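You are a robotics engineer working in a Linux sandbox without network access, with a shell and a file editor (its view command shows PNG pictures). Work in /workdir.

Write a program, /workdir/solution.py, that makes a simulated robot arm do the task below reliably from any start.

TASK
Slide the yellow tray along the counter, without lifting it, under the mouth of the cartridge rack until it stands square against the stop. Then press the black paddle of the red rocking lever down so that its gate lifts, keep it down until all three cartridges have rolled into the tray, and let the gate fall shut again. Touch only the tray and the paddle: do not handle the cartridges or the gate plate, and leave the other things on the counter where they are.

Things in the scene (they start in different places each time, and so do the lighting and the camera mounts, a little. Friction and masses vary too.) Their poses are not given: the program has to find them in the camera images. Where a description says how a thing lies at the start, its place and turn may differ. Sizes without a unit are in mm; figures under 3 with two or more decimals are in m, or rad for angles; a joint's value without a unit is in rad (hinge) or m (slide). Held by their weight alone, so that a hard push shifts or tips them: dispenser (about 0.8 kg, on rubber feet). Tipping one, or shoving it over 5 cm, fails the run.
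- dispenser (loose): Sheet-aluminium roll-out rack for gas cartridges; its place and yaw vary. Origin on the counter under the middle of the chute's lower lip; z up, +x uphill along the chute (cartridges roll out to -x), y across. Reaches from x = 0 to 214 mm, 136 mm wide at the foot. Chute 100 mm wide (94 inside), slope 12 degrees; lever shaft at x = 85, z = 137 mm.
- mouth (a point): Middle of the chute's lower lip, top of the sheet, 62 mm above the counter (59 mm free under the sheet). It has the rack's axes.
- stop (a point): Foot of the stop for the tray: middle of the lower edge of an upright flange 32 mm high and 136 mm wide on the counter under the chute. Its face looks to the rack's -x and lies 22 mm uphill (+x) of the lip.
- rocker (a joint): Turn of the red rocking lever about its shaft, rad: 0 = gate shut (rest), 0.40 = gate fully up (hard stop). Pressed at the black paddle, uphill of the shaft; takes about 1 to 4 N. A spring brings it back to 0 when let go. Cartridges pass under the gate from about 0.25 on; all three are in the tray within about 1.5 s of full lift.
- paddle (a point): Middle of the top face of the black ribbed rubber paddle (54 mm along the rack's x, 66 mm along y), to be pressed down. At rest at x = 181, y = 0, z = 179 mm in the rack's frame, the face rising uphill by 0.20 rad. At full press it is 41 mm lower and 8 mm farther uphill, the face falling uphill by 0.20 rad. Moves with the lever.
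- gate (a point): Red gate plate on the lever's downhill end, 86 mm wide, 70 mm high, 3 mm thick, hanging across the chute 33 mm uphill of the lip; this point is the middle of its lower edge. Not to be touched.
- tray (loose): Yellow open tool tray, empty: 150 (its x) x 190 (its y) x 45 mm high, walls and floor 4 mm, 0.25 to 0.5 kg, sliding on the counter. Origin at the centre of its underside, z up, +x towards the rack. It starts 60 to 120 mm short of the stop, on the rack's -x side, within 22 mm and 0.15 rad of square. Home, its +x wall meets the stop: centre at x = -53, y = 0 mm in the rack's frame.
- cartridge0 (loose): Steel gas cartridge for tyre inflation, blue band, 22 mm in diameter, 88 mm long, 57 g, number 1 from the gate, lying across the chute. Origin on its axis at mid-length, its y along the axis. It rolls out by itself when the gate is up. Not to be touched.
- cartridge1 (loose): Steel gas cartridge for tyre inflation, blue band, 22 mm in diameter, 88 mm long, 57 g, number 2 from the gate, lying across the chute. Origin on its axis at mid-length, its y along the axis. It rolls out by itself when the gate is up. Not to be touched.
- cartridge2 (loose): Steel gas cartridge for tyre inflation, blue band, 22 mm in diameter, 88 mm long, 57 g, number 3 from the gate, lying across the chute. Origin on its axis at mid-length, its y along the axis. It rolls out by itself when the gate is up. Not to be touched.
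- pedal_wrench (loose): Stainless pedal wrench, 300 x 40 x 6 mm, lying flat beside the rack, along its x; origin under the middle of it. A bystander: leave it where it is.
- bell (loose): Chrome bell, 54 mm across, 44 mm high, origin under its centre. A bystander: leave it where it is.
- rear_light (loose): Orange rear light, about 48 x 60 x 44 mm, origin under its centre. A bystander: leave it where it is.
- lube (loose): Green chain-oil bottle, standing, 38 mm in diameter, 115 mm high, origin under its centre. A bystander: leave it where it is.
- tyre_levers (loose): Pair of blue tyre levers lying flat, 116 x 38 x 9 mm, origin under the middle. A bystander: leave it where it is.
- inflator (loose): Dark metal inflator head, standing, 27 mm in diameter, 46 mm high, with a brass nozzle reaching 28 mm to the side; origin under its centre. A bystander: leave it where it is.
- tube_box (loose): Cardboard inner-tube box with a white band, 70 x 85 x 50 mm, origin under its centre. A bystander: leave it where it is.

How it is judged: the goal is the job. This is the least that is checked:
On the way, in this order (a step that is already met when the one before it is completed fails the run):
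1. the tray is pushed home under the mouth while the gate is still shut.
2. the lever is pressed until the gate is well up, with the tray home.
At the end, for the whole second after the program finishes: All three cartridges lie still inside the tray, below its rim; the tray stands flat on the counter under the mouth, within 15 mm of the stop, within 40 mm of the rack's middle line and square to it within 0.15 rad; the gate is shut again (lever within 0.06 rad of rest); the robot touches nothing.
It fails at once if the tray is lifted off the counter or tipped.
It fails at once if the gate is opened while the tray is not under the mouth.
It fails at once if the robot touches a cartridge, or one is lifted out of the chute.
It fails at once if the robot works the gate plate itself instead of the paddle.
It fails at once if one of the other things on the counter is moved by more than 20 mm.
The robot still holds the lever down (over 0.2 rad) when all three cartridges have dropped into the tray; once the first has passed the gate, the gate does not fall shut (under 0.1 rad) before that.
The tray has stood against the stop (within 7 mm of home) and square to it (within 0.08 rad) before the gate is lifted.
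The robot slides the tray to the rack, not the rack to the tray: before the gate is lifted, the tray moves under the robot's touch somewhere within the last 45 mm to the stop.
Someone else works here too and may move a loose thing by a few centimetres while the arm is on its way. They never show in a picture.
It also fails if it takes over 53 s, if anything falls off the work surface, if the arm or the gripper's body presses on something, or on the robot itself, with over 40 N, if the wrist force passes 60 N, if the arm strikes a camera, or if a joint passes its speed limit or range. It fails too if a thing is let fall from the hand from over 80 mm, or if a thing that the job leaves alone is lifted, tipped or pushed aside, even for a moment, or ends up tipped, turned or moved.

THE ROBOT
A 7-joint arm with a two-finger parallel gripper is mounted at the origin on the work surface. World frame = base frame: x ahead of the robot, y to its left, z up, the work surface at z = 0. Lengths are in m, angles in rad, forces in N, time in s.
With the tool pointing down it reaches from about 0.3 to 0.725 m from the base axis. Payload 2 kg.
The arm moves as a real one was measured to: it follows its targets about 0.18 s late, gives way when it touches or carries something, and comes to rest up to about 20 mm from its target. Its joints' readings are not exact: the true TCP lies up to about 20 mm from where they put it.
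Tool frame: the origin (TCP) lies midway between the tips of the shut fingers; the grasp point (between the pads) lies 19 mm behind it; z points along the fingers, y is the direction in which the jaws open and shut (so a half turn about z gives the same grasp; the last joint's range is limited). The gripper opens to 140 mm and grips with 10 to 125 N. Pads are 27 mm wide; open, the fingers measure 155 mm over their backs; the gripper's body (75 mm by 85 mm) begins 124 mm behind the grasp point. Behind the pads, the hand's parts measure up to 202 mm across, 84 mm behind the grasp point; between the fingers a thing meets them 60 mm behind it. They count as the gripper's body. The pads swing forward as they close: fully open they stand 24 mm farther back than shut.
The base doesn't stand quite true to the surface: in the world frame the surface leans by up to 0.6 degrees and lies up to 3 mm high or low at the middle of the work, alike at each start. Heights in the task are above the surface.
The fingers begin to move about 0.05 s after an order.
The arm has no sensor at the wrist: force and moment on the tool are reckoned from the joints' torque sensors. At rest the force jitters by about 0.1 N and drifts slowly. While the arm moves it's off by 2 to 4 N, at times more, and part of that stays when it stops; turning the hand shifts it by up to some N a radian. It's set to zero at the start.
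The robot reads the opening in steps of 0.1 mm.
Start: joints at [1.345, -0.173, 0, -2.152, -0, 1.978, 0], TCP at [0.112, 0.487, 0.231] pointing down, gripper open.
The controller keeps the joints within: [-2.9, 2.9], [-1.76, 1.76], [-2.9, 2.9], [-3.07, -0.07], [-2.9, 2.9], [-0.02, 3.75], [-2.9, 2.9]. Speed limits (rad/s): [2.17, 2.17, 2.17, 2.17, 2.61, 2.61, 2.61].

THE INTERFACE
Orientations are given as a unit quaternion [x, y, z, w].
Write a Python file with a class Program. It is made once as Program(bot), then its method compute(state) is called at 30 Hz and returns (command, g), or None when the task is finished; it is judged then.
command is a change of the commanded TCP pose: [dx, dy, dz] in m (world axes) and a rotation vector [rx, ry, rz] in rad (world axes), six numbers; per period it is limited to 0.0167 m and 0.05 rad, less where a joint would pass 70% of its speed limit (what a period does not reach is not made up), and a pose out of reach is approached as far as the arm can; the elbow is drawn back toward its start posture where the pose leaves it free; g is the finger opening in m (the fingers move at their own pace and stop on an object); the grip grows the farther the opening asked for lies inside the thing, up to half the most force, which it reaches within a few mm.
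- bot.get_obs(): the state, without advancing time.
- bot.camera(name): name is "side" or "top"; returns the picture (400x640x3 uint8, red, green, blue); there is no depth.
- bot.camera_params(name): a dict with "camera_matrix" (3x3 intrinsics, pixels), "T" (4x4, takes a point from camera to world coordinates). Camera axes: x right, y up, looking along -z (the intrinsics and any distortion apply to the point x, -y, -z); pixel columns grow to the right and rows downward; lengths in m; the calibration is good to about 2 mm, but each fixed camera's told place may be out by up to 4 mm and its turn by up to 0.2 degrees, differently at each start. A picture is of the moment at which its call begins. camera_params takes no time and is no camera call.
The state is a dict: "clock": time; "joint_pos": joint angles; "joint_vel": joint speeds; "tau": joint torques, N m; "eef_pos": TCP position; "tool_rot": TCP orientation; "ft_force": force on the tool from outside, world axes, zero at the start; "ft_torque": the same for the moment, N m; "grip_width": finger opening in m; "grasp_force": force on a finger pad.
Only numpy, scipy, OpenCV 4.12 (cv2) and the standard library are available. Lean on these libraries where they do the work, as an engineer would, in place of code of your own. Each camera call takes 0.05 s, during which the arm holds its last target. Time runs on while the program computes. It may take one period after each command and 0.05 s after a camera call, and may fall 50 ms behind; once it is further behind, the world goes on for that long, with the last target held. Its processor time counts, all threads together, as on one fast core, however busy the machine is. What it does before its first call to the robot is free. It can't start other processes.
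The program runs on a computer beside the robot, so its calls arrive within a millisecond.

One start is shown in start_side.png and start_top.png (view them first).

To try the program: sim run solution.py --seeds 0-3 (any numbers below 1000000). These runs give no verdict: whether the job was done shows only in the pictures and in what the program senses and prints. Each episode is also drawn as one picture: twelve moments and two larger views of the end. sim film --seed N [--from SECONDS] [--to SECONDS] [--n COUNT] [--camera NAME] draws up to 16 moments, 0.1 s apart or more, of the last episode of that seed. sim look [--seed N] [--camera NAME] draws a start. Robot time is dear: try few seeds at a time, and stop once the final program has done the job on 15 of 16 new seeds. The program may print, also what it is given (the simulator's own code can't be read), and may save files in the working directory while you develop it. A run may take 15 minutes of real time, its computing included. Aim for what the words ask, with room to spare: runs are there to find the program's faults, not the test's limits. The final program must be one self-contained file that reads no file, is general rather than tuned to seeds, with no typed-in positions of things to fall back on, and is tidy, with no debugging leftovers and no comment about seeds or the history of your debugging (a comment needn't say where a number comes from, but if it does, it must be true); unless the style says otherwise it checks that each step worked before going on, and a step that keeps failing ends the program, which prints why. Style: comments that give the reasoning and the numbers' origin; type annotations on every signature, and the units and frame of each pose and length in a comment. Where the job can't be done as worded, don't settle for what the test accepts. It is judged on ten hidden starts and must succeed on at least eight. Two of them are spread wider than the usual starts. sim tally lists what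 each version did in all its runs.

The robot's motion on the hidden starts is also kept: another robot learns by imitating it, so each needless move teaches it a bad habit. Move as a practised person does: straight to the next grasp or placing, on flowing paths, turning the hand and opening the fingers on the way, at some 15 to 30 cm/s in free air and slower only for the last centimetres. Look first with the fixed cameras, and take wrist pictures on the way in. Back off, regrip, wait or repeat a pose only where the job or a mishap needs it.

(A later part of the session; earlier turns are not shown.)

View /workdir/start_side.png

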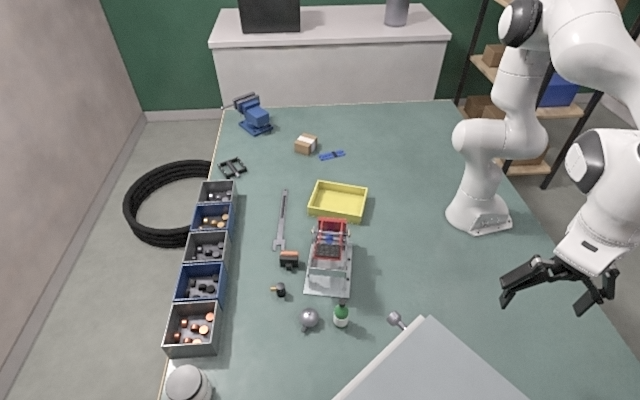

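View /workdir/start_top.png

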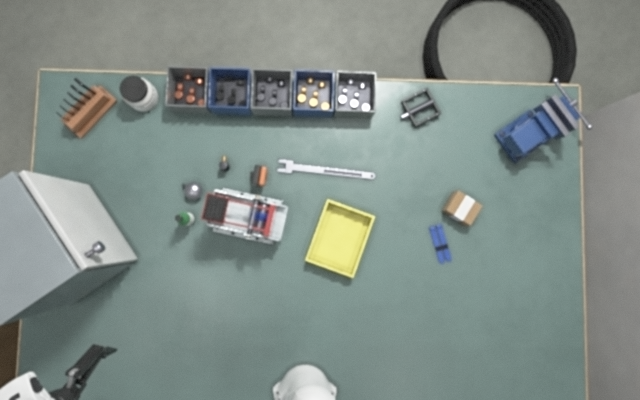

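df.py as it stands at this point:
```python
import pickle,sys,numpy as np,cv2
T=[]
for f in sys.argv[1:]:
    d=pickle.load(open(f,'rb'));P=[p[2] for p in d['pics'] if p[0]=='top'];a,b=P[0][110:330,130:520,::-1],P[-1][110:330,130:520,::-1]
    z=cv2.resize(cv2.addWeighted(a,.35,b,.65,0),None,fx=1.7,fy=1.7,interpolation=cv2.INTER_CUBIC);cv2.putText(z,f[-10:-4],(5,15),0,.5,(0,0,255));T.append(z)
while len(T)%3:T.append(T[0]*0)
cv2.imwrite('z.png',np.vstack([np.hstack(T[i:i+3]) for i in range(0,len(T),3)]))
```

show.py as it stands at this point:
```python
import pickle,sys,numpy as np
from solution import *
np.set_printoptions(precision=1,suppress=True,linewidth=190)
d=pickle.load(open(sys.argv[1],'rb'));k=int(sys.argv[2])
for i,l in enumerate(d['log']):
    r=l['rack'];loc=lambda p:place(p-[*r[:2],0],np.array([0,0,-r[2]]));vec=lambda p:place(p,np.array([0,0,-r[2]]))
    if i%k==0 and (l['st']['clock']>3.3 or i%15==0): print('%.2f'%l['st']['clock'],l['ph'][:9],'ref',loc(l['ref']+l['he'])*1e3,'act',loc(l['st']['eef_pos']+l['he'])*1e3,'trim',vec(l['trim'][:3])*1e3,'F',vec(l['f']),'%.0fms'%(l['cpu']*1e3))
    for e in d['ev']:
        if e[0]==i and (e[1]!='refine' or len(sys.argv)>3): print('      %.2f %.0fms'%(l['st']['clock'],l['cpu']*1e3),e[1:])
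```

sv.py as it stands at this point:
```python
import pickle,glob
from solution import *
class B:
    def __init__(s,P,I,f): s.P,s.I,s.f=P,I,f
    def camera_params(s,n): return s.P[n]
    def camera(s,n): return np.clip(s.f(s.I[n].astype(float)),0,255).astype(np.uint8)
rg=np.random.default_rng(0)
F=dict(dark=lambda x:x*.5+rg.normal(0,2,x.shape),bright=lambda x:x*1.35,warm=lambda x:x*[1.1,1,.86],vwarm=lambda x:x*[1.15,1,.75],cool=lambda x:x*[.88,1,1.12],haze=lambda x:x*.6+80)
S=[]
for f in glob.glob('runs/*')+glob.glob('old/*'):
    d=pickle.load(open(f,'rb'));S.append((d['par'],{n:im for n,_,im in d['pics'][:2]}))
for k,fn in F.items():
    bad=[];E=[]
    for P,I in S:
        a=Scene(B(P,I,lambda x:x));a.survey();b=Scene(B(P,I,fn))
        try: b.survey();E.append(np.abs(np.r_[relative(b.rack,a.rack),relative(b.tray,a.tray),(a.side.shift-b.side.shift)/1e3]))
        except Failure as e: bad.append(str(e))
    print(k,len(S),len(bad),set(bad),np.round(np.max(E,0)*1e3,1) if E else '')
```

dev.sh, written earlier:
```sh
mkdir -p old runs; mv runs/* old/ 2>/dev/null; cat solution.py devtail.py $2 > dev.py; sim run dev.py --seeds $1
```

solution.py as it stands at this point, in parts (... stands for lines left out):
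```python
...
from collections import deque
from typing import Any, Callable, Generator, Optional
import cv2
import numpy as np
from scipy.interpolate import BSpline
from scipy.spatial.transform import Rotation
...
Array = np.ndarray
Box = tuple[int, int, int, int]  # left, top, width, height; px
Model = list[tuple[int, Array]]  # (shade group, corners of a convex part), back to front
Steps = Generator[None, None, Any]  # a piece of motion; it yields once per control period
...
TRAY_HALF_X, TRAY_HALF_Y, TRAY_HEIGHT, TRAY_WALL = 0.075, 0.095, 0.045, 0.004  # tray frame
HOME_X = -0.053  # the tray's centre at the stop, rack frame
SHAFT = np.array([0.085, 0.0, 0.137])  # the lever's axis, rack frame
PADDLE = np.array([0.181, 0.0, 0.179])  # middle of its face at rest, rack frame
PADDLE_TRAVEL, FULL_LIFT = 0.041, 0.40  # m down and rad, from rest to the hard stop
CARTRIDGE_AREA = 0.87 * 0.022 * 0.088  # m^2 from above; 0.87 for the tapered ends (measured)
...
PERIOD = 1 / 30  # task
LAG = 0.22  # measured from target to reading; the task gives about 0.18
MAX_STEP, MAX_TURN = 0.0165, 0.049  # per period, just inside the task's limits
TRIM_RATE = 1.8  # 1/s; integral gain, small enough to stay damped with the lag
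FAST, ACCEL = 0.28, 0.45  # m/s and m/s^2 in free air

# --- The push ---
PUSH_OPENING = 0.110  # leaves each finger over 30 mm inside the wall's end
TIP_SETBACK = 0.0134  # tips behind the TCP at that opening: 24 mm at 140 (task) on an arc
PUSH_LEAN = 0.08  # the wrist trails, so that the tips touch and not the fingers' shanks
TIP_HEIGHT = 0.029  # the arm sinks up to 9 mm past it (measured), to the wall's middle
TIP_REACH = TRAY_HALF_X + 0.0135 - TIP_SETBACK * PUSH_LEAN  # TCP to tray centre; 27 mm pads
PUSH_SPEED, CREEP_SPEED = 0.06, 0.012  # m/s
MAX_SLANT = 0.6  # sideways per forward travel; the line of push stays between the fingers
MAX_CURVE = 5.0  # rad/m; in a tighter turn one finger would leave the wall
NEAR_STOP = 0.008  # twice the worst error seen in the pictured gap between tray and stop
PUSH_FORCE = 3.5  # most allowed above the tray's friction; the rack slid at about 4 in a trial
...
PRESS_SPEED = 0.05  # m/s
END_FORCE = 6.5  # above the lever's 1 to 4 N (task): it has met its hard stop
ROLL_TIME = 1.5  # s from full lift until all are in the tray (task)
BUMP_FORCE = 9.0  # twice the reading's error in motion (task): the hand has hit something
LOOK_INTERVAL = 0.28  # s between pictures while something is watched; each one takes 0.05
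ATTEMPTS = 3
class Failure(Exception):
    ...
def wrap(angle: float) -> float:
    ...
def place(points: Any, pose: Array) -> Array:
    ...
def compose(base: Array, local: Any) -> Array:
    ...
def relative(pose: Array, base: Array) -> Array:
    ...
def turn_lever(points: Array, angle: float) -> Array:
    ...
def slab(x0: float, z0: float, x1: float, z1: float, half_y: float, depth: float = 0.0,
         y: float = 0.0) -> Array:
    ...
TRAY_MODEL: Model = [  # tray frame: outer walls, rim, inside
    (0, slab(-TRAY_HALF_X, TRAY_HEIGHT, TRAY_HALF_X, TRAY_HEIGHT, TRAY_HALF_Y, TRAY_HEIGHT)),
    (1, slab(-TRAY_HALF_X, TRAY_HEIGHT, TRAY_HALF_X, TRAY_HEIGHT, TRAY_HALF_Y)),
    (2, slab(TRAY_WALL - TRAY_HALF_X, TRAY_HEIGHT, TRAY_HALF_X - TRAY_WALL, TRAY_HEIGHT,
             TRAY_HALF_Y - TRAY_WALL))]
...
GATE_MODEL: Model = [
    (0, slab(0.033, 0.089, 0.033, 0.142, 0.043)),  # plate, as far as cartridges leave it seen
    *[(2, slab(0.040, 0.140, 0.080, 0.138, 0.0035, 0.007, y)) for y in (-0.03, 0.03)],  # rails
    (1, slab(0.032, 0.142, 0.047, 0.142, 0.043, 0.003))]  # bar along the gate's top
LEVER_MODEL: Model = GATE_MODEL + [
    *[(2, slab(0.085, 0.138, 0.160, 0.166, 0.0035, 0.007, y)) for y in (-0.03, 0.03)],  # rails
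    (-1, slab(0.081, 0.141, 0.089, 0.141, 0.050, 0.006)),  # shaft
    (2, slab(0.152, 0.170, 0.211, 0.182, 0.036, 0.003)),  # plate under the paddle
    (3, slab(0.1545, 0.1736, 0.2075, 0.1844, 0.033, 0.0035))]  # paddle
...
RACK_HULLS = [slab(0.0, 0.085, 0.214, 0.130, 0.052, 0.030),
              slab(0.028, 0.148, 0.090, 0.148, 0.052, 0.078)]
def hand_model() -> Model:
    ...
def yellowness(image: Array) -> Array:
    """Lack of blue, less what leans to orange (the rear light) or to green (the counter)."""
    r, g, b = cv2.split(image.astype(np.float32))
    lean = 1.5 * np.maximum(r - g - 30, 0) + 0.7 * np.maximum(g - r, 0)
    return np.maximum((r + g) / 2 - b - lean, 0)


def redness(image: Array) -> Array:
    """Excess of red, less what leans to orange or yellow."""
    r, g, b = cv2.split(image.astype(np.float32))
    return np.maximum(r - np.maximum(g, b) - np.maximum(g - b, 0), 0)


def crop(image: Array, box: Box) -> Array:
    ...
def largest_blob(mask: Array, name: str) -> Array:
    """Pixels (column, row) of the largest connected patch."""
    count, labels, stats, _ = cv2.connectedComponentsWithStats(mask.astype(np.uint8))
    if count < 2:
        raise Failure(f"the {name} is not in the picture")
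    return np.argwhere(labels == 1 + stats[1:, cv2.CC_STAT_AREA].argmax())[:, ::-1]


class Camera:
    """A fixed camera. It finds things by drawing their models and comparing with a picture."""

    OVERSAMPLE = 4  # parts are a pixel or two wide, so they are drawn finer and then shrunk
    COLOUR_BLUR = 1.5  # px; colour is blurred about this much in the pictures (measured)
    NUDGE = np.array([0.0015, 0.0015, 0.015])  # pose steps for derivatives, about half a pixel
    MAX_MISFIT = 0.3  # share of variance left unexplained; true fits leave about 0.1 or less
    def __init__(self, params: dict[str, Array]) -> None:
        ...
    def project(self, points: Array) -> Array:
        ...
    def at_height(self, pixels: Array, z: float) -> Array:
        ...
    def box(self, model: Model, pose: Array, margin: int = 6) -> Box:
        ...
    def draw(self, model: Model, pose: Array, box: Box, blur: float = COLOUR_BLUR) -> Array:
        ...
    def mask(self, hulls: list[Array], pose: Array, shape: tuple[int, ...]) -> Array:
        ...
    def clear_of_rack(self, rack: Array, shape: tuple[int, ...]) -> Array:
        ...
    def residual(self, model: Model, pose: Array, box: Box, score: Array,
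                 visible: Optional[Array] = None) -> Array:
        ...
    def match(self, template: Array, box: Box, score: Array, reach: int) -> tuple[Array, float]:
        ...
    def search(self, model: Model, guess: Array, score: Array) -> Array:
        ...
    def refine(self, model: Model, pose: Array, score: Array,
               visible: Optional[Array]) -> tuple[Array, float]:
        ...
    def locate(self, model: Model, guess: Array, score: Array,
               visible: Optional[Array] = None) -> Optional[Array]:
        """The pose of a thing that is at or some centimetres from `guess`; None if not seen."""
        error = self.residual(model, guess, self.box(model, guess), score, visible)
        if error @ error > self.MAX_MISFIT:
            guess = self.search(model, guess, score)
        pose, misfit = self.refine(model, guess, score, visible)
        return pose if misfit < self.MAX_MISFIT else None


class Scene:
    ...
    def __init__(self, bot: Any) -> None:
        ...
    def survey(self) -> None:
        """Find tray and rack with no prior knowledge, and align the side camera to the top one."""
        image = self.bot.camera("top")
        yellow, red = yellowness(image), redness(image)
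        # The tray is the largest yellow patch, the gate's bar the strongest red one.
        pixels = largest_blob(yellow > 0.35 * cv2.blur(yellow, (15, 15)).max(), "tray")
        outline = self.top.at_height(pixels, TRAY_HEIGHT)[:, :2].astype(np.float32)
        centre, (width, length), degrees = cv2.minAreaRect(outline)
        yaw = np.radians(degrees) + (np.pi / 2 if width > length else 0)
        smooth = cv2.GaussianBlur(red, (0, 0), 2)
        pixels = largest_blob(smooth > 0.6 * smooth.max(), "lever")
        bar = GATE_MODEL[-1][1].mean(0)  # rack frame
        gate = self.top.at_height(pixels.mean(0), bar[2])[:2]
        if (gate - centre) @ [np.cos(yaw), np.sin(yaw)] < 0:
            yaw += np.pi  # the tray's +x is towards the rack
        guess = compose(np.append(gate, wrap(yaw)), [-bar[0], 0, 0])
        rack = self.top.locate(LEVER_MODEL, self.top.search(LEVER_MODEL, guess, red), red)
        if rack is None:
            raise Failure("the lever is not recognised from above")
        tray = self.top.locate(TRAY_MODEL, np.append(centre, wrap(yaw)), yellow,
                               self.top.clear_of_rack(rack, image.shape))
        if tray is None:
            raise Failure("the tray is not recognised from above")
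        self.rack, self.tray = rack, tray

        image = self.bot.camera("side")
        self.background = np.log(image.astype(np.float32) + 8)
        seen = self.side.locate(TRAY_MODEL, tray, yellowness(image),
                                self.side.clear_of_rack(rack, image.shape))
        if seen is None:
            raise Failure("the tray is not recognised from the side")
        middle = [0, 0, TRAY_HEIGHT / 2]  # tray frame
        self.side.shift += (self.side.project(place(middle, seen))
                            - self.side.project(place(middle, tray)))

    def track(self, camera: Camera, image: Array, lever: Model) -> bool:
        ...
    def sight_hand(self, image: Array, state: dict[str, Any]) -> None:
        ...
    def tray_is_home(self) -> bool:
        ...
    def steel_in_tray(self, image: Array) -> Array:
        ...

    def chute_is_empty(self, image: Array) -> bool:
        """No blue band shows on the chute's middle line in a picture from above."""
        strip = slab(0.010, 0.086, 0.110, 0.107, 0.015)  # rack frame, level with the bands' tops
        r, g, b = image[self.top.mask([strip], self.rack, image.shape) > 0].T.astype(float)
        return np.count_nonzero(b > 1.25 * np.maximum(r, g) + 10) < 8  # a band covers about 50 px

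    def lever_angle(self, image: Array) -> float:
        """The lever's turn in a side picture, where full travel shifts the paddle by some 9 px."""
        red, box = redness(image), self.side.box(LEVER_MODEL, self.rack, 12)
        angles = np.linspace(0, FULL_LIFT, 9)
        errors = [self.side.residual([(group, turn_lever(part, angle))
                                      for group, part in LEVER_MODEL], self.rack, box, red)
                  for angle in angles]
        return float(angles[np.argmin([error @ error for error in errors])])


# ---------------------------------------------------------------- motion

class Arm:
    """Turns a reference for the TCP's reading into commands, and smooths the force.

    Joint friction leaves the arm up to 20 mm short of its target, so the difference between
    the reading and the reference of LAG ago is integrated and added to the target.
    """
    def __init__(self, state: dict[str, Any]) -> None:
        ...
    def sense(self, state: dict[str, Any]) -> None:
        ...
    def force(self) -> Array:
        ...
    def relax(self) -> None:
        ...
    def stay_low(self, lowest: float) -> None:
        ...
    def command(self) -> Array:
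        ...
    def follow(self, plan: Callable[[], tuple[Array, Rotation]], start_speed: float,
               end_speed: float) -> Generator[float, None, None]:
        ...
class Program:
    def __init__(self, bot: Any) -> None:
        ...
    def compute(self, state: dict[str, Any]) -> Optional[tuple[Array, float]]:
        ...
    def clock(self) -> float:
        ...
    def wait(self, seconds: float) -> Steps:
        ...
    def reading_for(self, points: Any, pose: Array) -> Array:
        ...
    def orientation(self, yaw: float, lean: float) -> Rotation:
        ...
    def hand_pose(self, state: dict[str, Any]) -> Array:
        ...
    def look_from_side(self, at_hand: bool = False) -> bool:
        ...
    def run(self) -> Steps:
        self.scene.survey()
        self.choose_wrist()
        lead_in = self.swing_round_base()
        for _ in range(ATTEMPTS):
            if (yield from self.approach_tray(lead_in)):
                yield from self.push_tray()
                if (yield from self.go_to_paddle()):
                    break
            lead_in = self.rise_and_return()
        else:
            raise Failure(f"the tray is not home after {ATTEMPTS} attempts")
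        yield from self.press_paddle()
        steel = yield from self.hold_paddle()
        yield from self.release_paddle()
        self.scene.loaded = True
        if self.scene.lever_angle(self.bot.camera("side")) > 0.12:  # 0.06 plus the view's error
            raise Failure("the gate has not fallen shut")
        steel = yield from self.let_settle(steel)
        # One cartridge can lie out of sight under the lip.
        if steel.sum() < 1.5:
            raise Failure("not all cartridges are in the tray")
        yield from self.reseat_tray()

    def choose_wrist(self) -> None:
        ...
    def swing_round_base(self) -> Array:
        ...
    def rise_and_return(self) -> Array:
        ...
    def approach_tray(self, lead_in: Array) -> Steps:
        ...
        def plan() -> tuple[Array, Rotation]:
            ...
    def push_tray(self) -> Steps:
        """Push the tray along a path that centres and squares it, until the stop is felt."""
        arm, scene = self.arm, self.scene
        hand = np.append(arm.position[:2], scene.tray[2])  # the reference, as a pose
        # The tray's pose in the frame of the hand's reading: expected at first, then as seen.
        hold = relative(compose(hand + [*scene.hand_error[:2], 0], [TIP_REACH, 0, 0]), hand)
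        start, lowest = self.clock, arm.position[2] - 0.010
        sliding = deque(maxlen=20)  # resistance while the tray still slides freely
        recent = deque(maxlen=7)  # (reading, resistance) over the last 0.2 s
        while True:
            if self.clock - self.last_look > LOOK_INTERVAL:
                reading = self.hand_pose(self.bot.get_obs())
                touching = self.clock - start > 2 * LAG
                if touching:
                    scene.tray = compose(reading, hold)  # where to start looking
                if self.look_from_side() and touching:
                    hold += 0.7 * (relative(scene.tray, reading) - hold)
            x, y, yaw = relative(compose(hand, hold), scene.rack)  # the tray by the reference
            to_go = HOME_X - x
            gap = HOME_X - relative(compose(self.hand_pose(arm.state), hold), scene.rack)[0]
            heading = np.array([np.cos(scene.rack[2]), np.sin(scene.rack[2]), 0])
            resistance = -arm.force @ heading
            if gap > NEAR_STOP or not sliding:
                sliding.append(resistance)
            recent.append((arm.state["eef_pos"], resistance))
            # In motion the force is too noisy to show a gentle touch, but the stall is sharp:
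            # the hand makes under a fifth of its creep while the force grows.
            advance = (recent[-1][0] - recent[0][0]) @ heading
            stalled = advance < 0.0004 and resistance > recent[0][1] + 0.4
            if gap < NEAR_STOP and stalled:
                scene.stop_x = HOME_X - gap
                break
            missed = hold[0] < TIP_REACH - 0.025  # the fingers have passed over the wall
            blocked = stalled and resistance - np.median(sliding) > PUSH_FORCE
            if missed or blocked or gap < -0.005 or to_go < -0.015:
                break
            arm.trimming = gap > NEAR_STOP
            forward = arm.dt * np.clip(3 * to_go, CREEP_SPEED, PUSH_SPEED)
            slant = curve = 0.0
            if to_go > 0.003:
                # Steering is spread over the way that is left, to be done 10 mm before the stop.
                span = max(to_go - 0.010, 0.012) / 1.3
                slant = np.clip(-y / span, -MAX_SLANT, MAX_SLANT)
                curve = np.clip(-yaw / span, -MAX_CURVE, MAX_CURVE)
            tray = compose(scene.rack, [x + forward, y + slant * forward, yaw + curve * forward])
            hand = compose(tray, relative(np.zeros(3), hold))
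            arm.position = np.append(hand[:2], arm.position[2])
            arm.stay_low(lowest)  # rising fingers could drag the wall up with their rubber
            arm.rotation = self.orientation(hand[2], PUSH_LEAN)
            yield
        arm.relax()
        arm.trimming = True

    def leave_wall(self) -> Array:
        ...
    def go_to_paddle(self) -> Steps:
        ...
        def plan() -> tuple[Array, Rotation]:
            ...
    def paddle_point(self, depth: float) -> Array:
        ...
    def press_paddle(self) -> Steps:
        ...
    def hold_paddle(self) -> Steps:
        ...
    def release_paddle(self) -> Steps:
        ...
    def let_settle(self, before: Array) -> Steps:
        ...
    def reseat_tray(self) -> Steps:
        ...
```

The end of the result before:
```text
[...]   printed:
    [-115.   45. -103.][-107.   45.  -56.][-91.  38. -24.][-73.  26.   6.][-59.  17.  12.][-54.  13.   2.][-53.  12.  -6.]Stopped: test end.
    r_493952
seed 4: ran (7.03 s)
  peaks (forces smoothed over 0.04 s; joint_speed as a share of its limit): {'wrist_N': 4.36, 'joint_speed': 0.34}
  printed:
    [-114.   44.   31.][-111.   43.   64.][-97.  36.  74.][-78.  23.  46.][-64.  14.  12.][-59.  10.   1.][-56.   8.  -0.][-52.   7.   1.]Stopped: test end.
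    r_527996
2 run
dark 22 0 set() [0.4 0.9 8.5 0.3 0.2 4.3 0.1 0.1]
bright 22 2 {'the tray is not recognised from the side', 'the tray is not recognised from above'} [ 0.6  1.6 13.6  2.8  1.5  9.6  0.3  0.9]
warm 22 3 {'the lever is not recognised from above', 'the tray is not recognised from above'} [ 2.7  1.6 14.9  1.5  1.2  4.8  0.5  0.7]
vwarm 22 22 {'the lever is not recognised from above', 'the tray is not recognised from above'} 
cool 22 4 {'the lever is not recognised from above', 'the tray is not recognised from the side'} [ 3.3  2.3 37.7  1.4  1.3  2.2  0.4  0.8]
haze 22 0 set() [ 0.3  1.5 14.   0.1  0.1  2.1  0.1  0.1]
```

```bash
cd /workdir; export OMP_NUM_THREADS=1 OPENBLAS_NUM_THREADS=1; mkdir -p looks; time (for s in $(seq 100 179); do for c in top side; do sim look --seed $s --camera $c >/dev/null; mv pics/look_$s.png looks/${c}_$s.png; done; done)
cat > sv2.py <<'E'
import pickle,glob
from solution import *
np.set_printoptions(precision=2,suppress=True,linewidth=200)
d=pickle.load(open('data/s0.pkl','rb'));P={n:d[n+'_p'] for n in('top','side')}
class B:
    def __init__(s,k): s.I={n:cv2.imread(f'looks/{n}_{k}.png')[...,::-1].copy() for n in P}
    def camera_params(s,n): return P[n]
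    def camera(s,n): return s.I[n]
M=[];rf=Camera.refine
def r2(s,*a): r=rf(s,*a);M.append(r[1]);return r
Camera.refine=r2;rows=[]
for k in range(100,180):
    M.clear();b=B(k);s=Scene(b)
    try: s.survey();s.track(s.side,b.I['side'],LEVER_MODEL);ok=''
    except Failure as e: ok=str(e)
    m=np.median(b.I['top'][120:330,160:560].reshape(-1,3),0);m2=np.median(b.I['side'][110:330,240:440].reshape(-1,3),0)
    rows.append(np.r_[s.rack,relative(s.tray,s.rack),m[1],m[0]/m[1],m[2]/m[1],m2[0]/m2[1],m2[2]/m2[1]])
    if ok or max(M)>.17: print(k,ok,np.array(M),rows[-1])
print(np.min(rows,0),np.median(rows,0),np.max(rows,0),sep='\n')
E
python3 sv2.py
```

```text
mv: cannot stat 'pics/look_100.png': No such file or directory
mv: cannot stat 'pics/look_100.png': No such file or directory
mv: cannot stat 'pics/look_101.png': No such file or directory
mv: cannot stat 'pics/look_101.png': No such file or directory
mv: cannot stat 'pics/look_102.png': No such file or directory
mv: cannot stat 'pics/look_102.png': No such file or directory
mv: cannot stat 'pics/look_103.png': No such file or directory
mv: cannot stat 'pics/look_103.png': No such file or directory
mv: cannot stat 'pics/look_104.png': No such file or directory
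mv: cannot stat 'pics/look_104.png': No such file or directory
mv: cannot stat 'pics/look_105.png': No such file or directory
mv: cannot stat 'pics/look_105.png': No such file or directory
mv: cannot stat 'pics/look_106.png': No such file or directory
mv: cannot stat 'pics/look_106.png': No such file or directory
mv: cannot stat 'pics/look_107.png': No such file or directory
mv: cannot stat 'pics/look_107.png': No such file or directory
mv: cannot stat 'pics/look_108.png': No such file or directory
mv: cannot stat 'pics/look_108.png': No such file or directory
mv: cannot stat 'pics/look_109.png': No such file or directory
mv: cannot stat 'pics/look_109.png': No such file or directory
mv: cannot stat 'pics/look_110.png': No such file or directory
mv: cannot stat 'pics/look_110.png': No such file or directory
mv: cannot stat 'pics/look_111.png': No such file or directory
mv: cannot stat 'pics/look_111.png': No such file or directory
mv: cannot stat 'pics/look_112.png': No such file or directory
mv: cannot stat 'pics/look_112.png': No such file or directory
mv: cannot stat 'pics/look_113.png': No such file or directory
mv: cannot stat 'pics/look_113.png': No such file or directory
mv: cannot stat 'pics/look_114.png': No such file or directory
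mv: cannot stat 'pics/look_114.png': No such file or directory
mv: cannot stat 'pics/look_115.png': No such file or directory
mv: cannot stat 'pics/look_115.png': No such file or directory
mv: cannot stat 'pics/look_116.png': No such file or directory
mv: cannot stat 'pics/look_116.png': No such file or directory
mv: cannot stat 'pics/look_117.png': No such file or directory
mv: cannot stat 'pics/look_117.png': No such file or directory
mv: cannot stat 'pics/look_118.png': No such file or directory
mv: cannot stat 'pics/look_118.png': No such file or directory
mv: cannot stat 'pics/look_119.png': No such file or directory
mv: cannot stat 'pics/look_119.png': No such file or directory
mv: cannot stat 'pics/look_120.png': No such file or directory
mv: cannot stat 'pics/look_120.png': No such file or directory
mv: cannot stat 'pics/look_121.png': No such file or directory
mv: cannot stat 'pics/look_121.png': No such file or directory
mv: cannot stat 'pics/look_122.png': No such file or directory
mv: cannot stat 'pics/look_122.png': No such file or directory
mv: cannot stat 'pics/look_123.png': No such file or directory
mv: cannot stat 'pics/look_123.png': No such file or directory
mv: cannot stat 'pics/look_124.png': No such file or directory
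mv: cannot stat 'pics/look_124.png': No such file or directory
mv: cannot stat 'pics/look_125.png': No such file or directory
mv: cannot stat 'pics/look_125.png': No such file or directory
mv: cannot stat 'pics/look_126.png': No such file or directory
mv: cannot stat 'pics/look_126.png': No such file or directory
mv: cannot stat 'pics/look_127.png': No such file or directory
mv: cannot stat 'pics/look_127.png': No such file or directory
mv: cannot stat 'pics/look_128.png': No such file or directory
mv: cannot stat 'pics/look_128.png': No such file or directory
mv: cannot stat 'pics/look_129.png': No such file or directory
mv: cannot stat 'pics/look_129.png': No such file or directory
mv: cannot stat 'pics/look_130.png': No such file or directory
mv: cannot stat 'pics/look_130.png': No such file or directory
mv: cannot stat 'pics/look_131.png': No such file or directory
mv: cannot stat 'pics/look_131.png': No such file or directory
mv: cannot stat 'pics/look_132.png': No such file or directory
mv: cannot stat 'pics/look_132.png': No such file or directory
mv: cannot stat 'pics/look_133.png': No such file or directory
mv: cannot stat 'pics/look_133.png': No such file or directory
mv: cannot stat 'pics/look_134.png': No such file or directory
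mv: cannot stat 'pics/look_134.png': No such file or directory
mv: cannot stat 'pics/look_135.png': No such file or directory
mv: cannot stat 'pics/look_135.png': No such file or directory
mv: cannot stat 'pics/look_136.png': No such file or directory
mv: cannot stat 'pics/look_136.png': No such file or directory
mv: cannot stat 'pics/look_137.png': No such file or directory
mv: cannot stat 'pics/look_137.png': No such file or directory
mv: cannot stat 'pics/look_138.png': No such file or directory
mv: cannot stat 'pics/look_138.png': No such file or directory
mv: cannot stat 'pics/look_139.png': No such file or directory
mv: cannot stat 'pics/look_139.png': No such file or directory
mv: cannot stat 'pics/look_140.png': No such file or directory
mv: cannot stat 'pics/look_140.png': No such file or directory
mv: cannot stat 'pics/look_141.png': No such file or directory
mv: cannot stat 'pics/look_141.png': No such file or directory
mv: cannot stat 'pics/look_142.png': No such file or directory
mv: cannot stat 'pics/look_142.png': No such file or directory
mv: cannot stat 'pics/look_143.png': No such file or directory
mv: cannot stat 'pics/look_143.png': No such file or directory
mv: cannot stat 'pics/look_144.png': No such file or directory
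mv: cannot stat 'pics/look_144.png': No such file or directory
mv: cannot stat 'pics/look_145.png': No such file or directory
mv: cannot stat 'pics/look_145.png': No such file or directory
mv: cannot stat 'pics/look_146.png': No such file or directory
mv: cannot stat 'pics/look_146.png': No such file or directory
mv: cannot stat 'pics/look_147.png': No such file or directory
mv: cannot stat 'pics/look_147.png': No such file or directory
mv: cannot stat 'pics/look_148.png': No such file or directory
mv: cannot stat 'pics/look_148.png': No such file or directory
mv: cannot stat 'pics/look_149.png': No such file or directory
mv: cannot stat 'pics/look_149.png': No such file or directory
mv: cannot stat 'pics/look_150.png': No such file or directory
mv: cannot stat 'pics/look_150.png': No such file or directory
mv: cannot stat 'pics/look_151.png': No such file or directory
mv: cannot stat 'pics/look_151.png': No such file or directory
mv: cannot stat 'pics/look_152.png': No such file or directory
mv: cannot stat 'pics/look_152.png': No such file or directory
mv: cannot stat 'pics/look_153.png': No such file or directory
mv: cannot stat 'pics/look_153.png': No such file or directory
mv: cannot stat 'pics/look_154.png': No such file or directory
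mv: cannot stat 'pics/look_154.png': No such file or directory
mv: cannot stat 'pics/look_155.png': No such file or directory
mv: cannot stat 'pics/look_155.png': No such file or directory
mv: cannot stat 'pics/look_156.png': No such file or directory
mv: cannot stat 'pics/look_156.png': No such file or directory
mv: cannot stat 'pics/look_157.png': No such file or directory
mv: cannot stat 'pics/look_157.png': No such file or directory
mv: cannot stat 'pics/look_158.png': No such file or directory
mv: cannot stat 'pics/look_158.png': No such file or directory
mv: cannot stat 'pics/look_159.png': No such file or directory
mv: cannot stat 'pics/look_159.png': No such file or directory
mv: cannot stat 'pics/look_160.png': No such file or directory
mv: cannot stat 'pics/look_160.png': No such file or directory
mv: cannot stat 'pics/look_161.png': No such file or directory
mv: cannot stat 'pics/look_161.png': No such file or directory
mv: cannot stat 'pics/look_162.png': No such file or directory
mv: cannot stat 'pics/look_162.png': No such file or directory
mv: cannot stat 'pics/look_163.png': No such file or directory
mv: cannot stat 'pics/look_163.png': No such file or directory
mv: cannot stat 'pics/look_164.png': No such file or directory
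mv: cannot stat 'pics/look_164.png': No such file or directory
mv: cannot stat 'pics/look_165.png': No such file or directory
mv: cannot stat 'pics/look_165.png': No such file or directory
mv: cannot stat 'pics/look_166.png': No such file or directory
mv: cannot stat 'pics/look_166.png': No such file or directory
mv: cannot stat 'pics/look_167.png': No such file or directory
mv: cannot stat 'pics/look_167.png': No such file or directory
mv: cannot stat 'pics/look_168.png': No such file or directory
mv: cannot stat 'pics/look_168.png': No such file or directory
mv: cannot stat 'pics/look_169.png': No such file or directory
mv: cannot stat 'pics/look_169.png': No such file or directory
mv: cannot stat 'pics/look_170.png': No such file or directory
mv: cannot stat 'pics/look_170.png': No such file or directory
mv: cannot stat 'pics/look_171.png': No such file or directory
mv: cannot stat 'pics/look_171.png': No such file or directory
mv: cannot stat 'pics/look_172.png': No such file or directory
mv: cannot stat 'pics/look_172.png': No such file or directory
mv: cannot stat 'pics/look_173.png': No such file or directory
mv: cannot stat 'pics/look_173.png': No such file or directory
mv: cannot stat 'pics/look_174.png': No such file or directory
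mv: cannot stat 'pics/look_174.png': No such file or directory
mv: cannot stat 'pics/look_175.png': No such file or directory
mv: cannot stat 'pics/look_175.png': No such file or directory
mv: cannot stat 'pics/look_176.png': No such file or directory
mv: cannot stat 'pics/look_176.png': No such file or directory
mv: cannot stat 'pics/look_177.png': No such file or directory
mv: cannot stat 'pics/look_177.png': No such file or directory
mv: cannot stat 'pics/look_178.png': No such file or directory
mv: cannot stat 'pics/look_178.png': No such file or directory
mv: cannot stat 'pics/look_179.png': No such file or directory
mv: cannot stat 'pics/look_179.png': No such file or directory

real	5m20.732s
user	0m4.298s
sys	0m1.067s
[ WARN:0@0.224] global loadsave.cpp:275 findDecoder imread_('looks/top_100.png'): can't open/read file: check file path/integrity
Traceback (most recent call last):
  File "/workdir/sv2.py", line 13, in <module>
    M.clear();b=B(k);s=Scene(b)
                ~^^^
  File "/workdir/sv2.py", line 6, in __init__
    def __init__(s,k): s.I={n:cv2.imread(f'looks/{n}_{k}.png')[...,::-1].copy() for n in P}
                              ~~~~~~~~~~~~~~~~~~~~~~~~~~~~~~~~^^^^^^^^^^
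TypeError: 'NoneType' object is not subscriptable
```

```bash
cd /workdir; ls pics | grep look | sort -t_ -k2 -n | sed -n '1,6p;$p'; ls pics | grep -c look
```

```text
look_1.png
look_2.png
look_3.png
look_4.png
look_5.png
look_6.png
look_162.png
162
```

```bash
cd /workdir; export OMP_NUM_THREADS=1 OPENBLAS_NUM_THREADS=1; for s in $(seq 100 179); do i=$((3+2*(s-100))); mv pics/look_$i.png looks/top_$s.png; mv pics/look_$((i+1)).png looks/side_$s.png; done; python3 sv2.py
```

```text
124  [0.05 0.05 0.02 0.17 0.03] [  0.44   0.13   1.77  -0.14   0.02  -0.14 142.     0.87   0.96   0.93   0.97]
136  [0.17 0.03 0.07 0.21 0.03] [  0.45  -0.11   1.55  -0.14  -0.    -0.14 159.     0.86   0.96   0.91   0.97]
154  [0.04 0.02 0.03 0.18 0.02] [  0.5    0.04   1.38  -0.12  -0.01   0.01 160.     0.86   0.96   0.93   0.97]
[  0.43  -0.15   1.28  -0.17  -0.02  -0.16 125.     0.85   0.94   0.88   0.95]
[  0.49   0.03   1.6   -0.14  -0.     0.03 148.     0.87   0.96   0.9    0.97]
[  0.6    0.18   1.87  -0.11   0.03   0.19 171.     0.89   0.98   0.94   0.99]
```

```bash
cd /workdir; export OMP_NUM_THREADS=1 OPENBLAS_NUM_THREADS=1; cat >> sv2.py <<'E'
R=np.array(rows);g=np.array([np.hypot(*place([r[3]-.12,0,0],r[:3])[:2]) for r in R])
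for n,v in(('miny',R[:,1]),('far',-g),('near',g),('maxy',-R[:,1])): print(n,[(100+int(i),R[i,:3],round(g[i],2)) for i in np.argsort(v)[:3]])
E
python3 sv2.py | tail -4
```

```text
miny [(163, array([ 0.56, -0.15,  1.78]), np.float64(0.75)), (136, array([ 0.45, -0.11,  1.55]), np.float64(0.58)), (152, array([ 0.52, -0.08,  1.61]), np.float64(0.62))]
far [(163, array([ 0.56, -0.15,  1.78]), np.float64(0.75)), (168, array([ 0.56, -0.08,  1.75]), np.float64(0.71)), (162, array([ 0.56, -0.07,  1.72]), np.float64(0.69))]
near [(140, array([0.44, 0.08, 1.41]), np.float64(0.44)), (100, array([0.46, 0.02, 1.32]), np.float64(0.45)), (119, array([0.48, 0.12, 1.37]), np.float64(0.45))]
maxy [(171, array([0.56, 0.18, 1.45]), np.float64(0.53)), (150, array([0.55, 0.17, 1.47]), np.float64(0.53)), (104, array([0.55, 0.16, 1.35]), np.float64(0.5))]
```

```bash
cd /workdir; sh dev.sh 136,163,168; python3 summ.py runs/*; python3 df.py runs/*; python3 - <<'E'
import pickle,glob,numpy as np
np.set_printoptions(precision=2,suppress=True)
for f in sorted(glob.glob('/workdir/runs/*')):
    L=pickle.load(open(f,'rb'))['log'];l=max(L,key=lambda l:l['st']['joint_pos'][3]);print(f,np.hypot(*l['ref'][:2]),l['st']['joint_pos'],np.abs([l['trim'] for l in L]).max(0)*1e3)
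E
```

View /workdir/z.png

```text
seed 136: ran (13.77 s)
  peaks (forces smoothed over 0.04 s; joint_speed as a share of its limit): {'wrist_N': 6.6, 'joint_speed': 0.3}
  printed:
    Stopped: the gate has not fallen shut.
    r_422631
seed 163: ran (14.9 s)
  peaks (forces smoothed over 0.04 s; joint_speed as a share of its limit): {'wrist_N': 7.55, 'joint_speed': 0.27}
  printed:
    r_528398
seed 168: ran (15.1 s)
  peaks (forces smoothed over 0.04 s; joint_speed as a share of its limit): {'wrist_N': 7.34, 'joint_speed': 0.3}
  printed:
    r_574963
seed 136 drawn, picture: /workdir/pics/film_41_136.png
seed 163 drawn, picture: /workdir/pics/film_41_163.png
seed 168 drawn, picture: /workdir/pics/film_41_168.png
3 run
runs/r_422631.pkl rack,tray0 ([422.6, -116.7, 1496.8], [-129.1, -12.1, -96.5]) he [ 2.5  3.9 -5.9] 3 3
   [('appro', 0.0), ('push_', 4.8), ('go_to', 6.6), ('press', 9.1), ('hold_', 10.7), ('relea', 11.2), ('end', 12.4)] cpu 24
   track [(-130, -11, -121), (-131, -11, -123), (-131, -11, -121), (-131, -11, -121), (-131, -11, -121), (-127, -13, -84), (-112, -15, -69), (-92, -11, -37), (-72, -6, -22), (-59, -2, 0), (-53, 0, -8), (-52, 0, -11), (-52, 2, 8)]
   gate vs start [array([-0.2,  0.1, -4.7]), array([ 0. , -0.2,  2.7]), array([ 2.4, -0.9,  3.6])] tray end [-52.2   1.9   7.5] tipz 19..36 maxmisfit 0.161
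   press at [191.6   1.8 141. ] F [-1.  -1.8  5.1] [2.98, 2.98] [True, True, True] [0.15000000000000002] q7min -2.35
runs/r_528398.pkl rack,tray0 ([528.4, -134.3, 1744.5], [-160.7, 14.7, -46.2]) he [-0.2  5.  -7.4] 3 3
   [('appro', 0.0), ('push_', 5.1), ('go_to', 7.5), ('press', 10.0), ('hold_', 11.7), ('relea', 12.3), ('end', 13.4)] cpu 55
   track [(-160, 15, -91), (-161, 15, -94), (-161, 15, -92), (-160, 15, -96), (-161, 15, -87), (-158, 13, -86), (-140, 10, -66), (-121, 9, -36), (-103, 7, -23), (-86, 4, -11), (-70, 0, -8), (-58, -1, -5), (-55, -1, -6), (-55, -1, -8), (-52, -1, 11), (-53, -1, 13)]
   gate vs start [array([-0.3, -0. , -3.9]), array([-0.4,  0. , -4.7]), array([ 1.1, -1.1, 19.1])] tray end [-53.4  -1.4  12.7] tipz 18..35 maxmisfit 0.103
   press at [191.3   4.5 139.3] F [-2.9 -0.3 10. ] [3.0, 2.99, 2.96] [True, True, True] [0.0] q7min -2.46
runs/r_574963.pkl rack,tray0 ([575.0, -75.4, 1763.9], [-167.6, 20.1, 116.2]) he [ 0.2  5.2 -7.3] 3 3
   [('appro', 0.0), ('push_', 5.0), ('go_to', 7.9), ('press', 10.3), ('hold_', 11.9), ('relea', 12.5), ('end', 13.7)] cpu 39
   track [(-168, 20, 114), (-168, 20, 114), (-168, 20, 116), (-168, 20, 110), (-168, 20, 111), (-167, 19, 124), (-150, 19, 99), (-129, 18, 70), (-111, 15, 53), (-93, 11, 38), (-75, 6, 5), (-60, 2, 2), (-54, 2, -3), (-51, 2, 0), (-50, 2, -3), (-50, 2, -6), (-52, 3, -1), (-53, 3, -5)]
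   gate vs start [array([-0.2, -0.4,  2.9]), array([-0.3, -0.3, -0.1]), array([ 0.2,  0.9, -4.4])] tray end [-53.    3.2  -4.8] tipz 17..31 maxmisfit 0.243
   press at [190.2   4.4 141.1] F [-1.3  1.1  9. ] [2.81, 2.83, 2.81] [True, True, True] [0.0] q7min -2.53
/workdir/runs/r_422631.pkl 0.5100653036201505 [ 0.4  -0.21 -0.63 -2.13 -0.07  1.94 -1.59] [ 4.2   3.12  8.47 18.95 23.86 14.81]
/workdir/runs/r_528398.pkl 0.6921195689787645 [-0.4   0.59 -0.35 -1.47  0.26  1.94 -2.46] [ 6.2   6.29 11.35 20.95 18.2  14.51]
/workdir/runs/r_574963.pkl 0.7202407603682139 [-0.36  0.71 -0.28 -1.27  0.23  1.87 -2.53] [ 5.66  5.75 12.   20.36 19.6  14.76]
```

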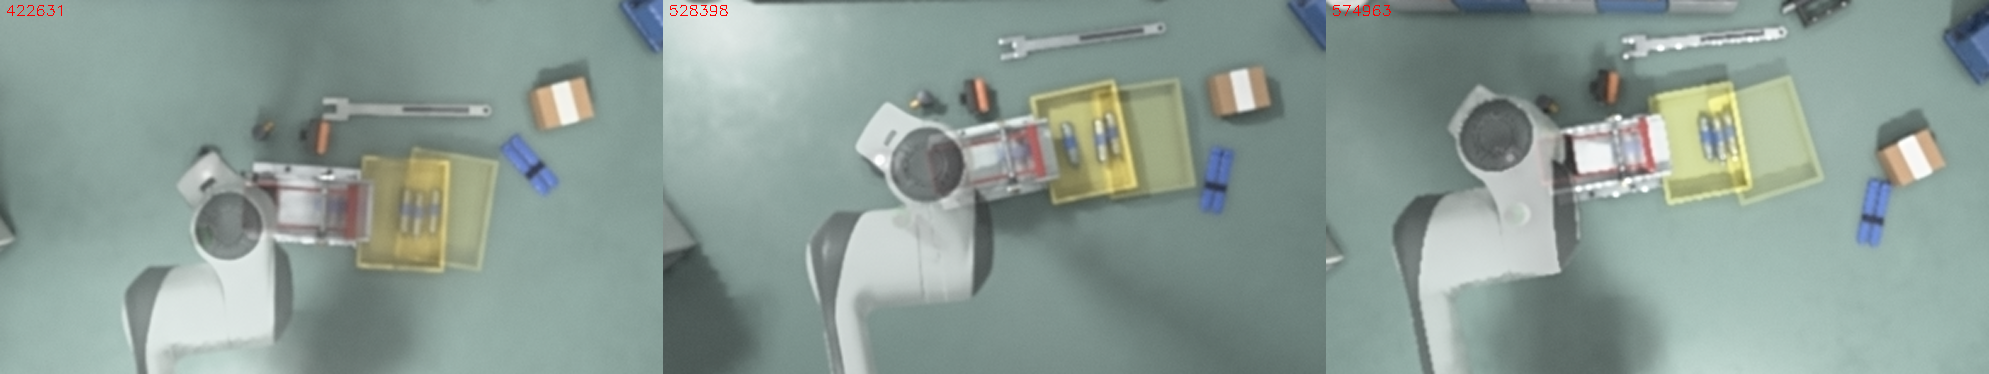

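```bash
cd /workdir; export OMP_NUM_THREADS=1 OPENBLAS_NUM_THREADS=1; python3 show.py runs/r_528398.pkl 1000 r | head -12; cat > la.py <<'E'
import pickle,glob
from solution import *
np.set_printoptions(precision=2,suppress=True,linewidth=200)
T=[]
for f,idx in (('runs/r_422631.pkl',(0,-1)),('runs/r_528398.pkl',(0,1,-1))):
    d=pickle.load(open(f,'rb'));c=Camera(d['par']['side']);S=[p for p in d['pics'] if p[0]=='side'];r=d['log'][-1]['rack'];u=c.project(place([0,0,.1],r)).astype(int)
    for i in idx:
        im=S[i][2][u[1]-50:u[1]+50,u[0]-45:u[0]+45];y,rr=yellowness(im),redness(im)
        T.append(np.vstack([im[...,::-1],np.clip(np.dstack([0*y,y*2,rr*4+y*2]),0,255).astype(np.uint8)]))
cv2.imwrite('z.png',cv2.resize(np.hstack(T),None,fx=4.3,fy=4.3,interpolation=cv2.INTER_CUBIC))
E
python3 la.py
```

View /workdir/z.png

```text
0.00 approach_ ref [683.8 302.4 229. ] act [684.  302.9 228.9] trim [0. 0. 0.] F [0. 0. 0.] 57ms
      0.00 57ms ('refine', ([528.4, -134.3, 1744.5], 0.084))
      0.00 57ms ('refine', ([541.6, -295.1, 1698.3], 0.028))
      0.00 57ms ('refine', ([544.5, -289.0, 1648.7], 0.065))
      0.00 57ms ('survey', ([528.4, -134.3, 1744.5], [-160.7, 14.7, -46.2]))
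      4.00 26ms ('sight_hand', (1, [-1.1, 4.8, -7.0]))
      4.00 26ms ('refine', ([527.4, -133.9, 1745.1], 0.099))
      4.00 26ms ('refine', ([541.3, -295.0, 1653.8], 0.06))
      4.00 26ms ('track', (True, [528.4, -134.3, 1744.5], [-160.5, 15.1, -90.7]))
      4.28 24ms ('sight_hand', (2, [-0.8, 4.9, -7.2]))
      4.28 24ms ('refine', ([527.1, -134.5, 1741.3], 0.101))
      4.28 24ms ('refine', ([541.1, -295.4, 1650.7], 0.059))
```

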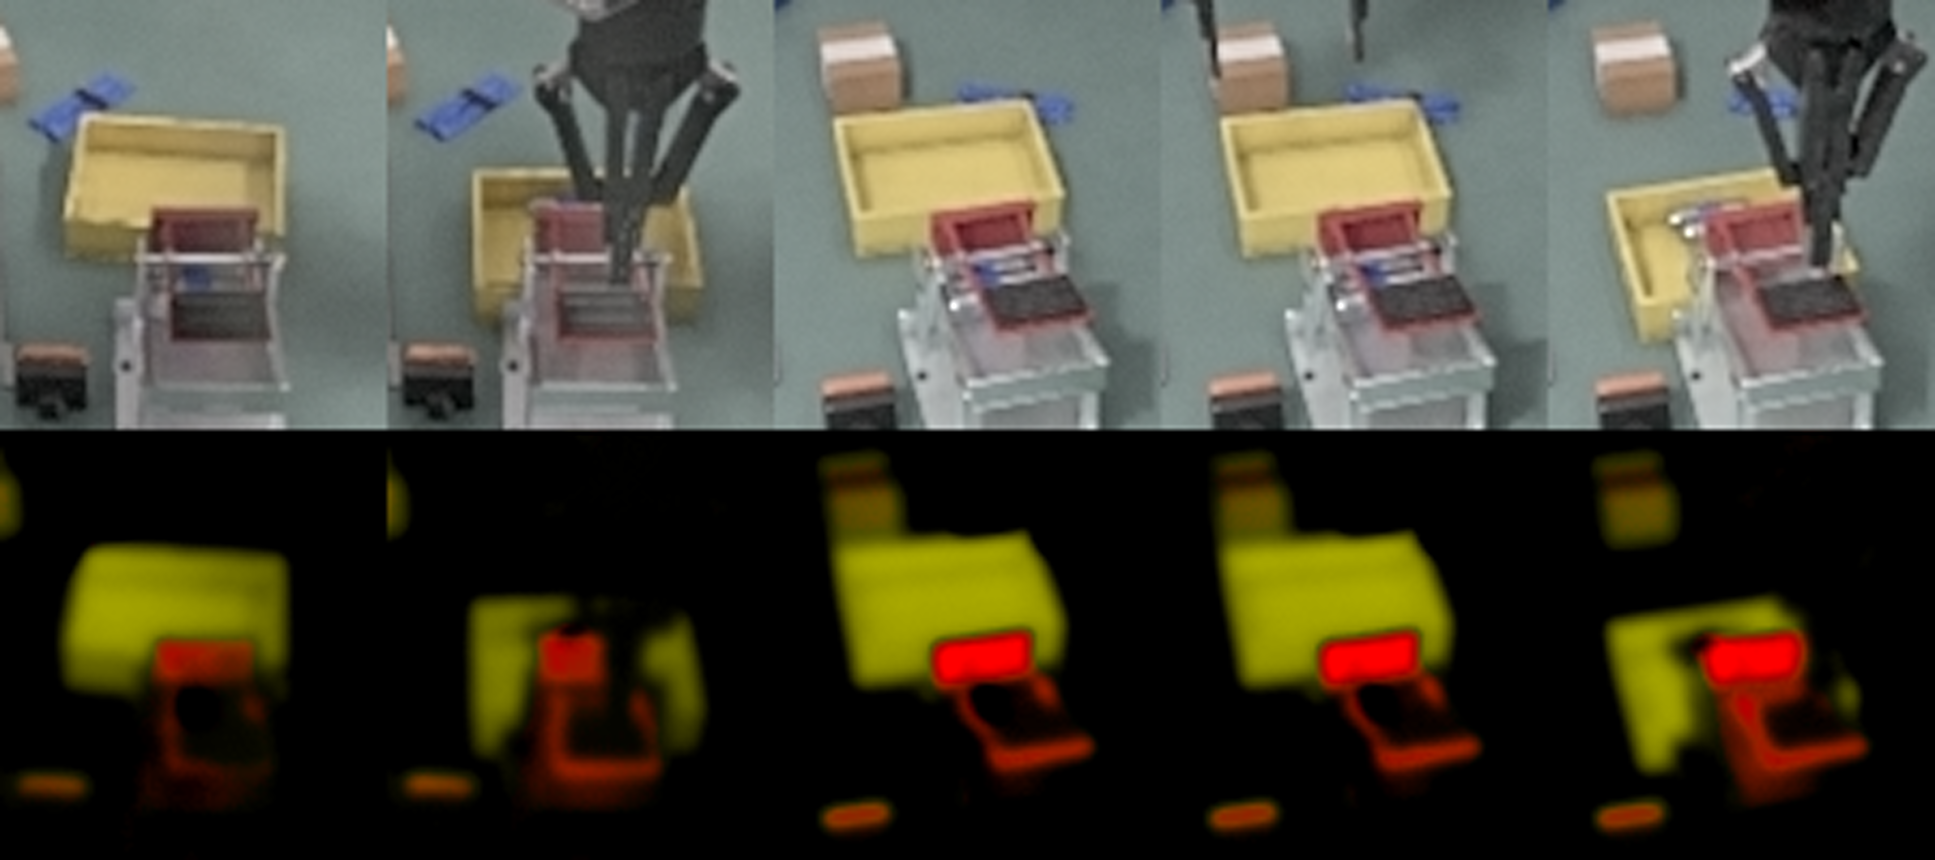

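```bash
cd /workdir; export OMP_NUM_THREADS=1 OPENBLAS_NUM_THREADS=1; cat > ev.py <<'E'
import pickle,glob
from solution import *
np.set_printoptions(precision=2,suppress=True,linewidth=200)
class B:
    def __init__(s,P,I): s.P,s.I=P,I
    def camera_params(s,n): return s.P[n]
    def camera(s,n): return s.I[n]
E=[];A=[];C=[];A0=[]
for f in sorted(glob.glob('runs/*')+glob.glob('old/*')):
    d=pickle.load(open(f,'rb'));I={n:im for n,_,im in d['pics'][:2]};s=Scene(B(d['par'],I));s.survey();t=s.tray.copy();s.track(s.side,I['side'],LEVER_MODEL);E.append((s.tray-t)[2]*1e3)
    A0.append(s.lever_angle(I['side']))
    if any(e[1]=='lever_angle' for e in d['ev']):
        i=[e[0] for e in d['ev'] if e[1]=='lever_angle'][0];tm=d['log'][i]['st']['clock'];S=[p for p in d['pics'] if p[0]=='side' and abs(p[1]['clock']-tm)<.1]
        if S:A.append(s.lever_angle(S[0][2]))
        s.tray=d['log'][-1]['tray'];C.append(s.steel_in_tray([p for p in d['pics'] if p[0]=='top'][-1][2]).sum())
print(np.round(E),np.array(A0),np.array(A),np.array(C),sep='\n')
E
python3 ev.py; cp edh.py ed.py; cat >> ed.py <<'E'
between('    """Lack of blue','def redness','''    """Lack of blue, less what leans to orange (cardboard, the rear light) or to green."""
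    r, g, b = cv2.split(image.astype(np.float32))
    return np.maximum((r + g) / 2 - b - np.abs(r - g), 0)


''')
between("    def lever_angle","# ---------------------------------------------------------------- motion",'''    def lever_angle(self, image: Array) -> float:
        """The lever's turn in a side picture, by the red rim at the paddle's uphill end.

        The fingers do not hide that rim, and the full travel shifts it by about 9 px.
        """
        rim = np.linspace([0.211, -0.03, 0.180], [0.211, 0.03, 0.180], 15)  # rack frame, at rest
        angles = np.linspace(-0.1, FULL_LIFT, 26)
        pixels = self.side.project(place([turn_lever(rim, a) for a in angles], self.rack))
        red = cv2.remap(redness(image), pixels.astype(np.float32), None, cv2.INTER_LINEAR)
        return float(angles[red.mean(1).argmax()])


''')
rep('''               visible: Optional[Array] = None) -> Optional[Array]:
        """The pose of a thing that is at or some centimetres from `guess`; None if not seen."""''','''               visible: Optional[Array] = None, max_misfit: float = MAX_MISFIT) -> Optional[Array]:
        """The pose of a thing that is at or some centimetres from `guess`; None if not seen."""''')
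rep("return pose if misfit < self.MAX_MISFIT else None","return pose if misfit < max_misfit else None")
rep("true fits leave about 0.1 or less","true fits leave 0.01 to 0.25")
rep("        rack = self.top.locate(LEVER_MODEL, self.top.search(LEVER_MODEL, guess, red), red)\n","""        lenient = 2 * Camera.MAX_MISFIT  # nothing is hidden yet, so a poor fit only means glare
        rack = self.top.locate(LEVER_MODEL, self.top.search(LEVER_MODEL, guess, red), red,
                               None, lenient)
""")
rep("self.top.clear_of_rack(rack, image.shape))","self.top.clear_of_rack(rack, image.shape), lenient)")
rep("self.side.clear_of_rack(rack, image.shape))","self.side.clear_of_rack(rack, image.shape), lenient)")
between("TIP_HEIGHT =","\n","TIP_HEIGHT = 0.031  # the arm sinks about 10 mm past it (measured), to the wall's middle")
rep("arm.position[2] - 0.010","arm.position[2] - 0.012")
open('solution.py','w').write(s)
E
python3 ed.py; python3 ev.py; python3 sv2.py | head -8; python3 sv.py
```

```text
[ -1.  -8.  -4.  -2.   0.  -1.   3.  -3.  12.   1.   2.  13. -12.   5.  -1.   4.  -3.  -7.  13. -15. -26. -49.  -4.]
[0. 0. 0. 0. 0. 0. 0. 0. 0. 0. 0. 0. 0. 0. 0. 0. 0. 0. 0. 0. 0. 0. 0.]
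[0.   0.   0.   0.   0.   0.   0.   0.   0.   0.   0.   0.   0.   0.   0.   0.   0.   0.15 0.   0.  ]
[3.   2.89 2.91 2.87 3.34 2.52 2.83 2.86 3.18 3.07 2.91 2.89 2.91 2.98 2.92 2.79 3.07 2.06 2.98 2.98 2.85]
[ -2.   0.   5.  -3.   1.  -0.   3. -14.  10.  10.  -1.  12. -15.   5.   1.   9.  -2.  -9.  10. -15. -24. -27. -10.]
[-0.04 -0.02 -0.04 -0.04 -0.06 -0.04 -0.02 -0.02 -0.02 -0.02 -0.02 -0.02 -0.04 -0.02 -0.04 -0.04 -0.04 -0.04 -0.02 -0.02 -0.02 -0.04  0.  ]
[-0.04 -0.02 -0.04 -0.04 -0.06 -0.04 -0.02 -0.02 -0.02 -0.02 -0.02 -0.04 -0.04 -0.04 -0.04 -0.04 -0.02 -0.02 -0.04  0.  ]
[2.94 2.96 2.81 2.78 3.13 2.56 2.8  2.88 3.13 3.04 2.87 2.88 2.75 2.91 2.99 2.77 2.97 2.17 2.79 2.93 2.85]
124  [0.05 0.05 0.03 0.17 0.04] [  0.44   0.13   1.76  -0.14   0.01  -0.13 142.     0.87   0.96   0.93   0.97]
136  [0.17 0.05 0.15 0.23 0.04] [  0.45  -0.1    1.55  -0.14  -0.    -0.14 159.     0.86   0.96   0.91   0.97]
154  [0.04 0.02 0.07 0.17 0.03] [  0.5    0.04   1.38  -0.12  -0.01   0.01 160.     0.86   0.96   0.93   0.97]
[  0.43  -0.15   1.28  -0.17  -0.02  -0.16 125.     0.85   0.94   0.88   0.95]
[  0.49   0.03   1.6   -0.14   0.     0.03 148.     0.87   0.96   0.9    0.97]
[  0.6    0.18   1.87  -0.11   0.03   0.19 171.     0.89   0.98   0.94   0.99]
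miny [(163, array([ 0.56, -0.15,  1.77]), np.float64(0.75)), (136, array([ 0.45, -0.1 ,  1.55]), np.float64(0.57)), (152, array([ 0.52, -0.08,  1.6 ]), np.float64(0.62))]
far [(163, array([ 0.56, -0.15,  1.77]), np.float64(0.75)), (168, array([ 0.56, -0.08,  1.74]), np.float64(0.71)), (162, array([ 0.56, -0.07,  1.72]), np.float64(0.69))]
dark 23 0 set() [ 0.5  2.  19.8  0.3  0.3  3.8  0.1  0.2]
bright 23 0 set() [ 1.2  1.5 15.2  7.3  5.2 12.5  1.7  1.9]
warm 23 4 {'the lever is not recognised from above', 'the tray is not recognised from the side', 'the tray is not recognised from above'} [ 2.7  1.8 16.7  2.2  1.3  9.3  0.5  0.6]
vwarm 23 23 {'the lever is not recognised from above', 'the tray is not recognised from above'} 
cool 23 2 {'the lever is not recognised from above'} [ 40.8  84.5 279.5   2.3   1.4   7.6   0.5   1.5]
haze 23 0 set() [ 0.3  1.8 21.5  0.3  0.2  2.4  0.1  0.1]
```

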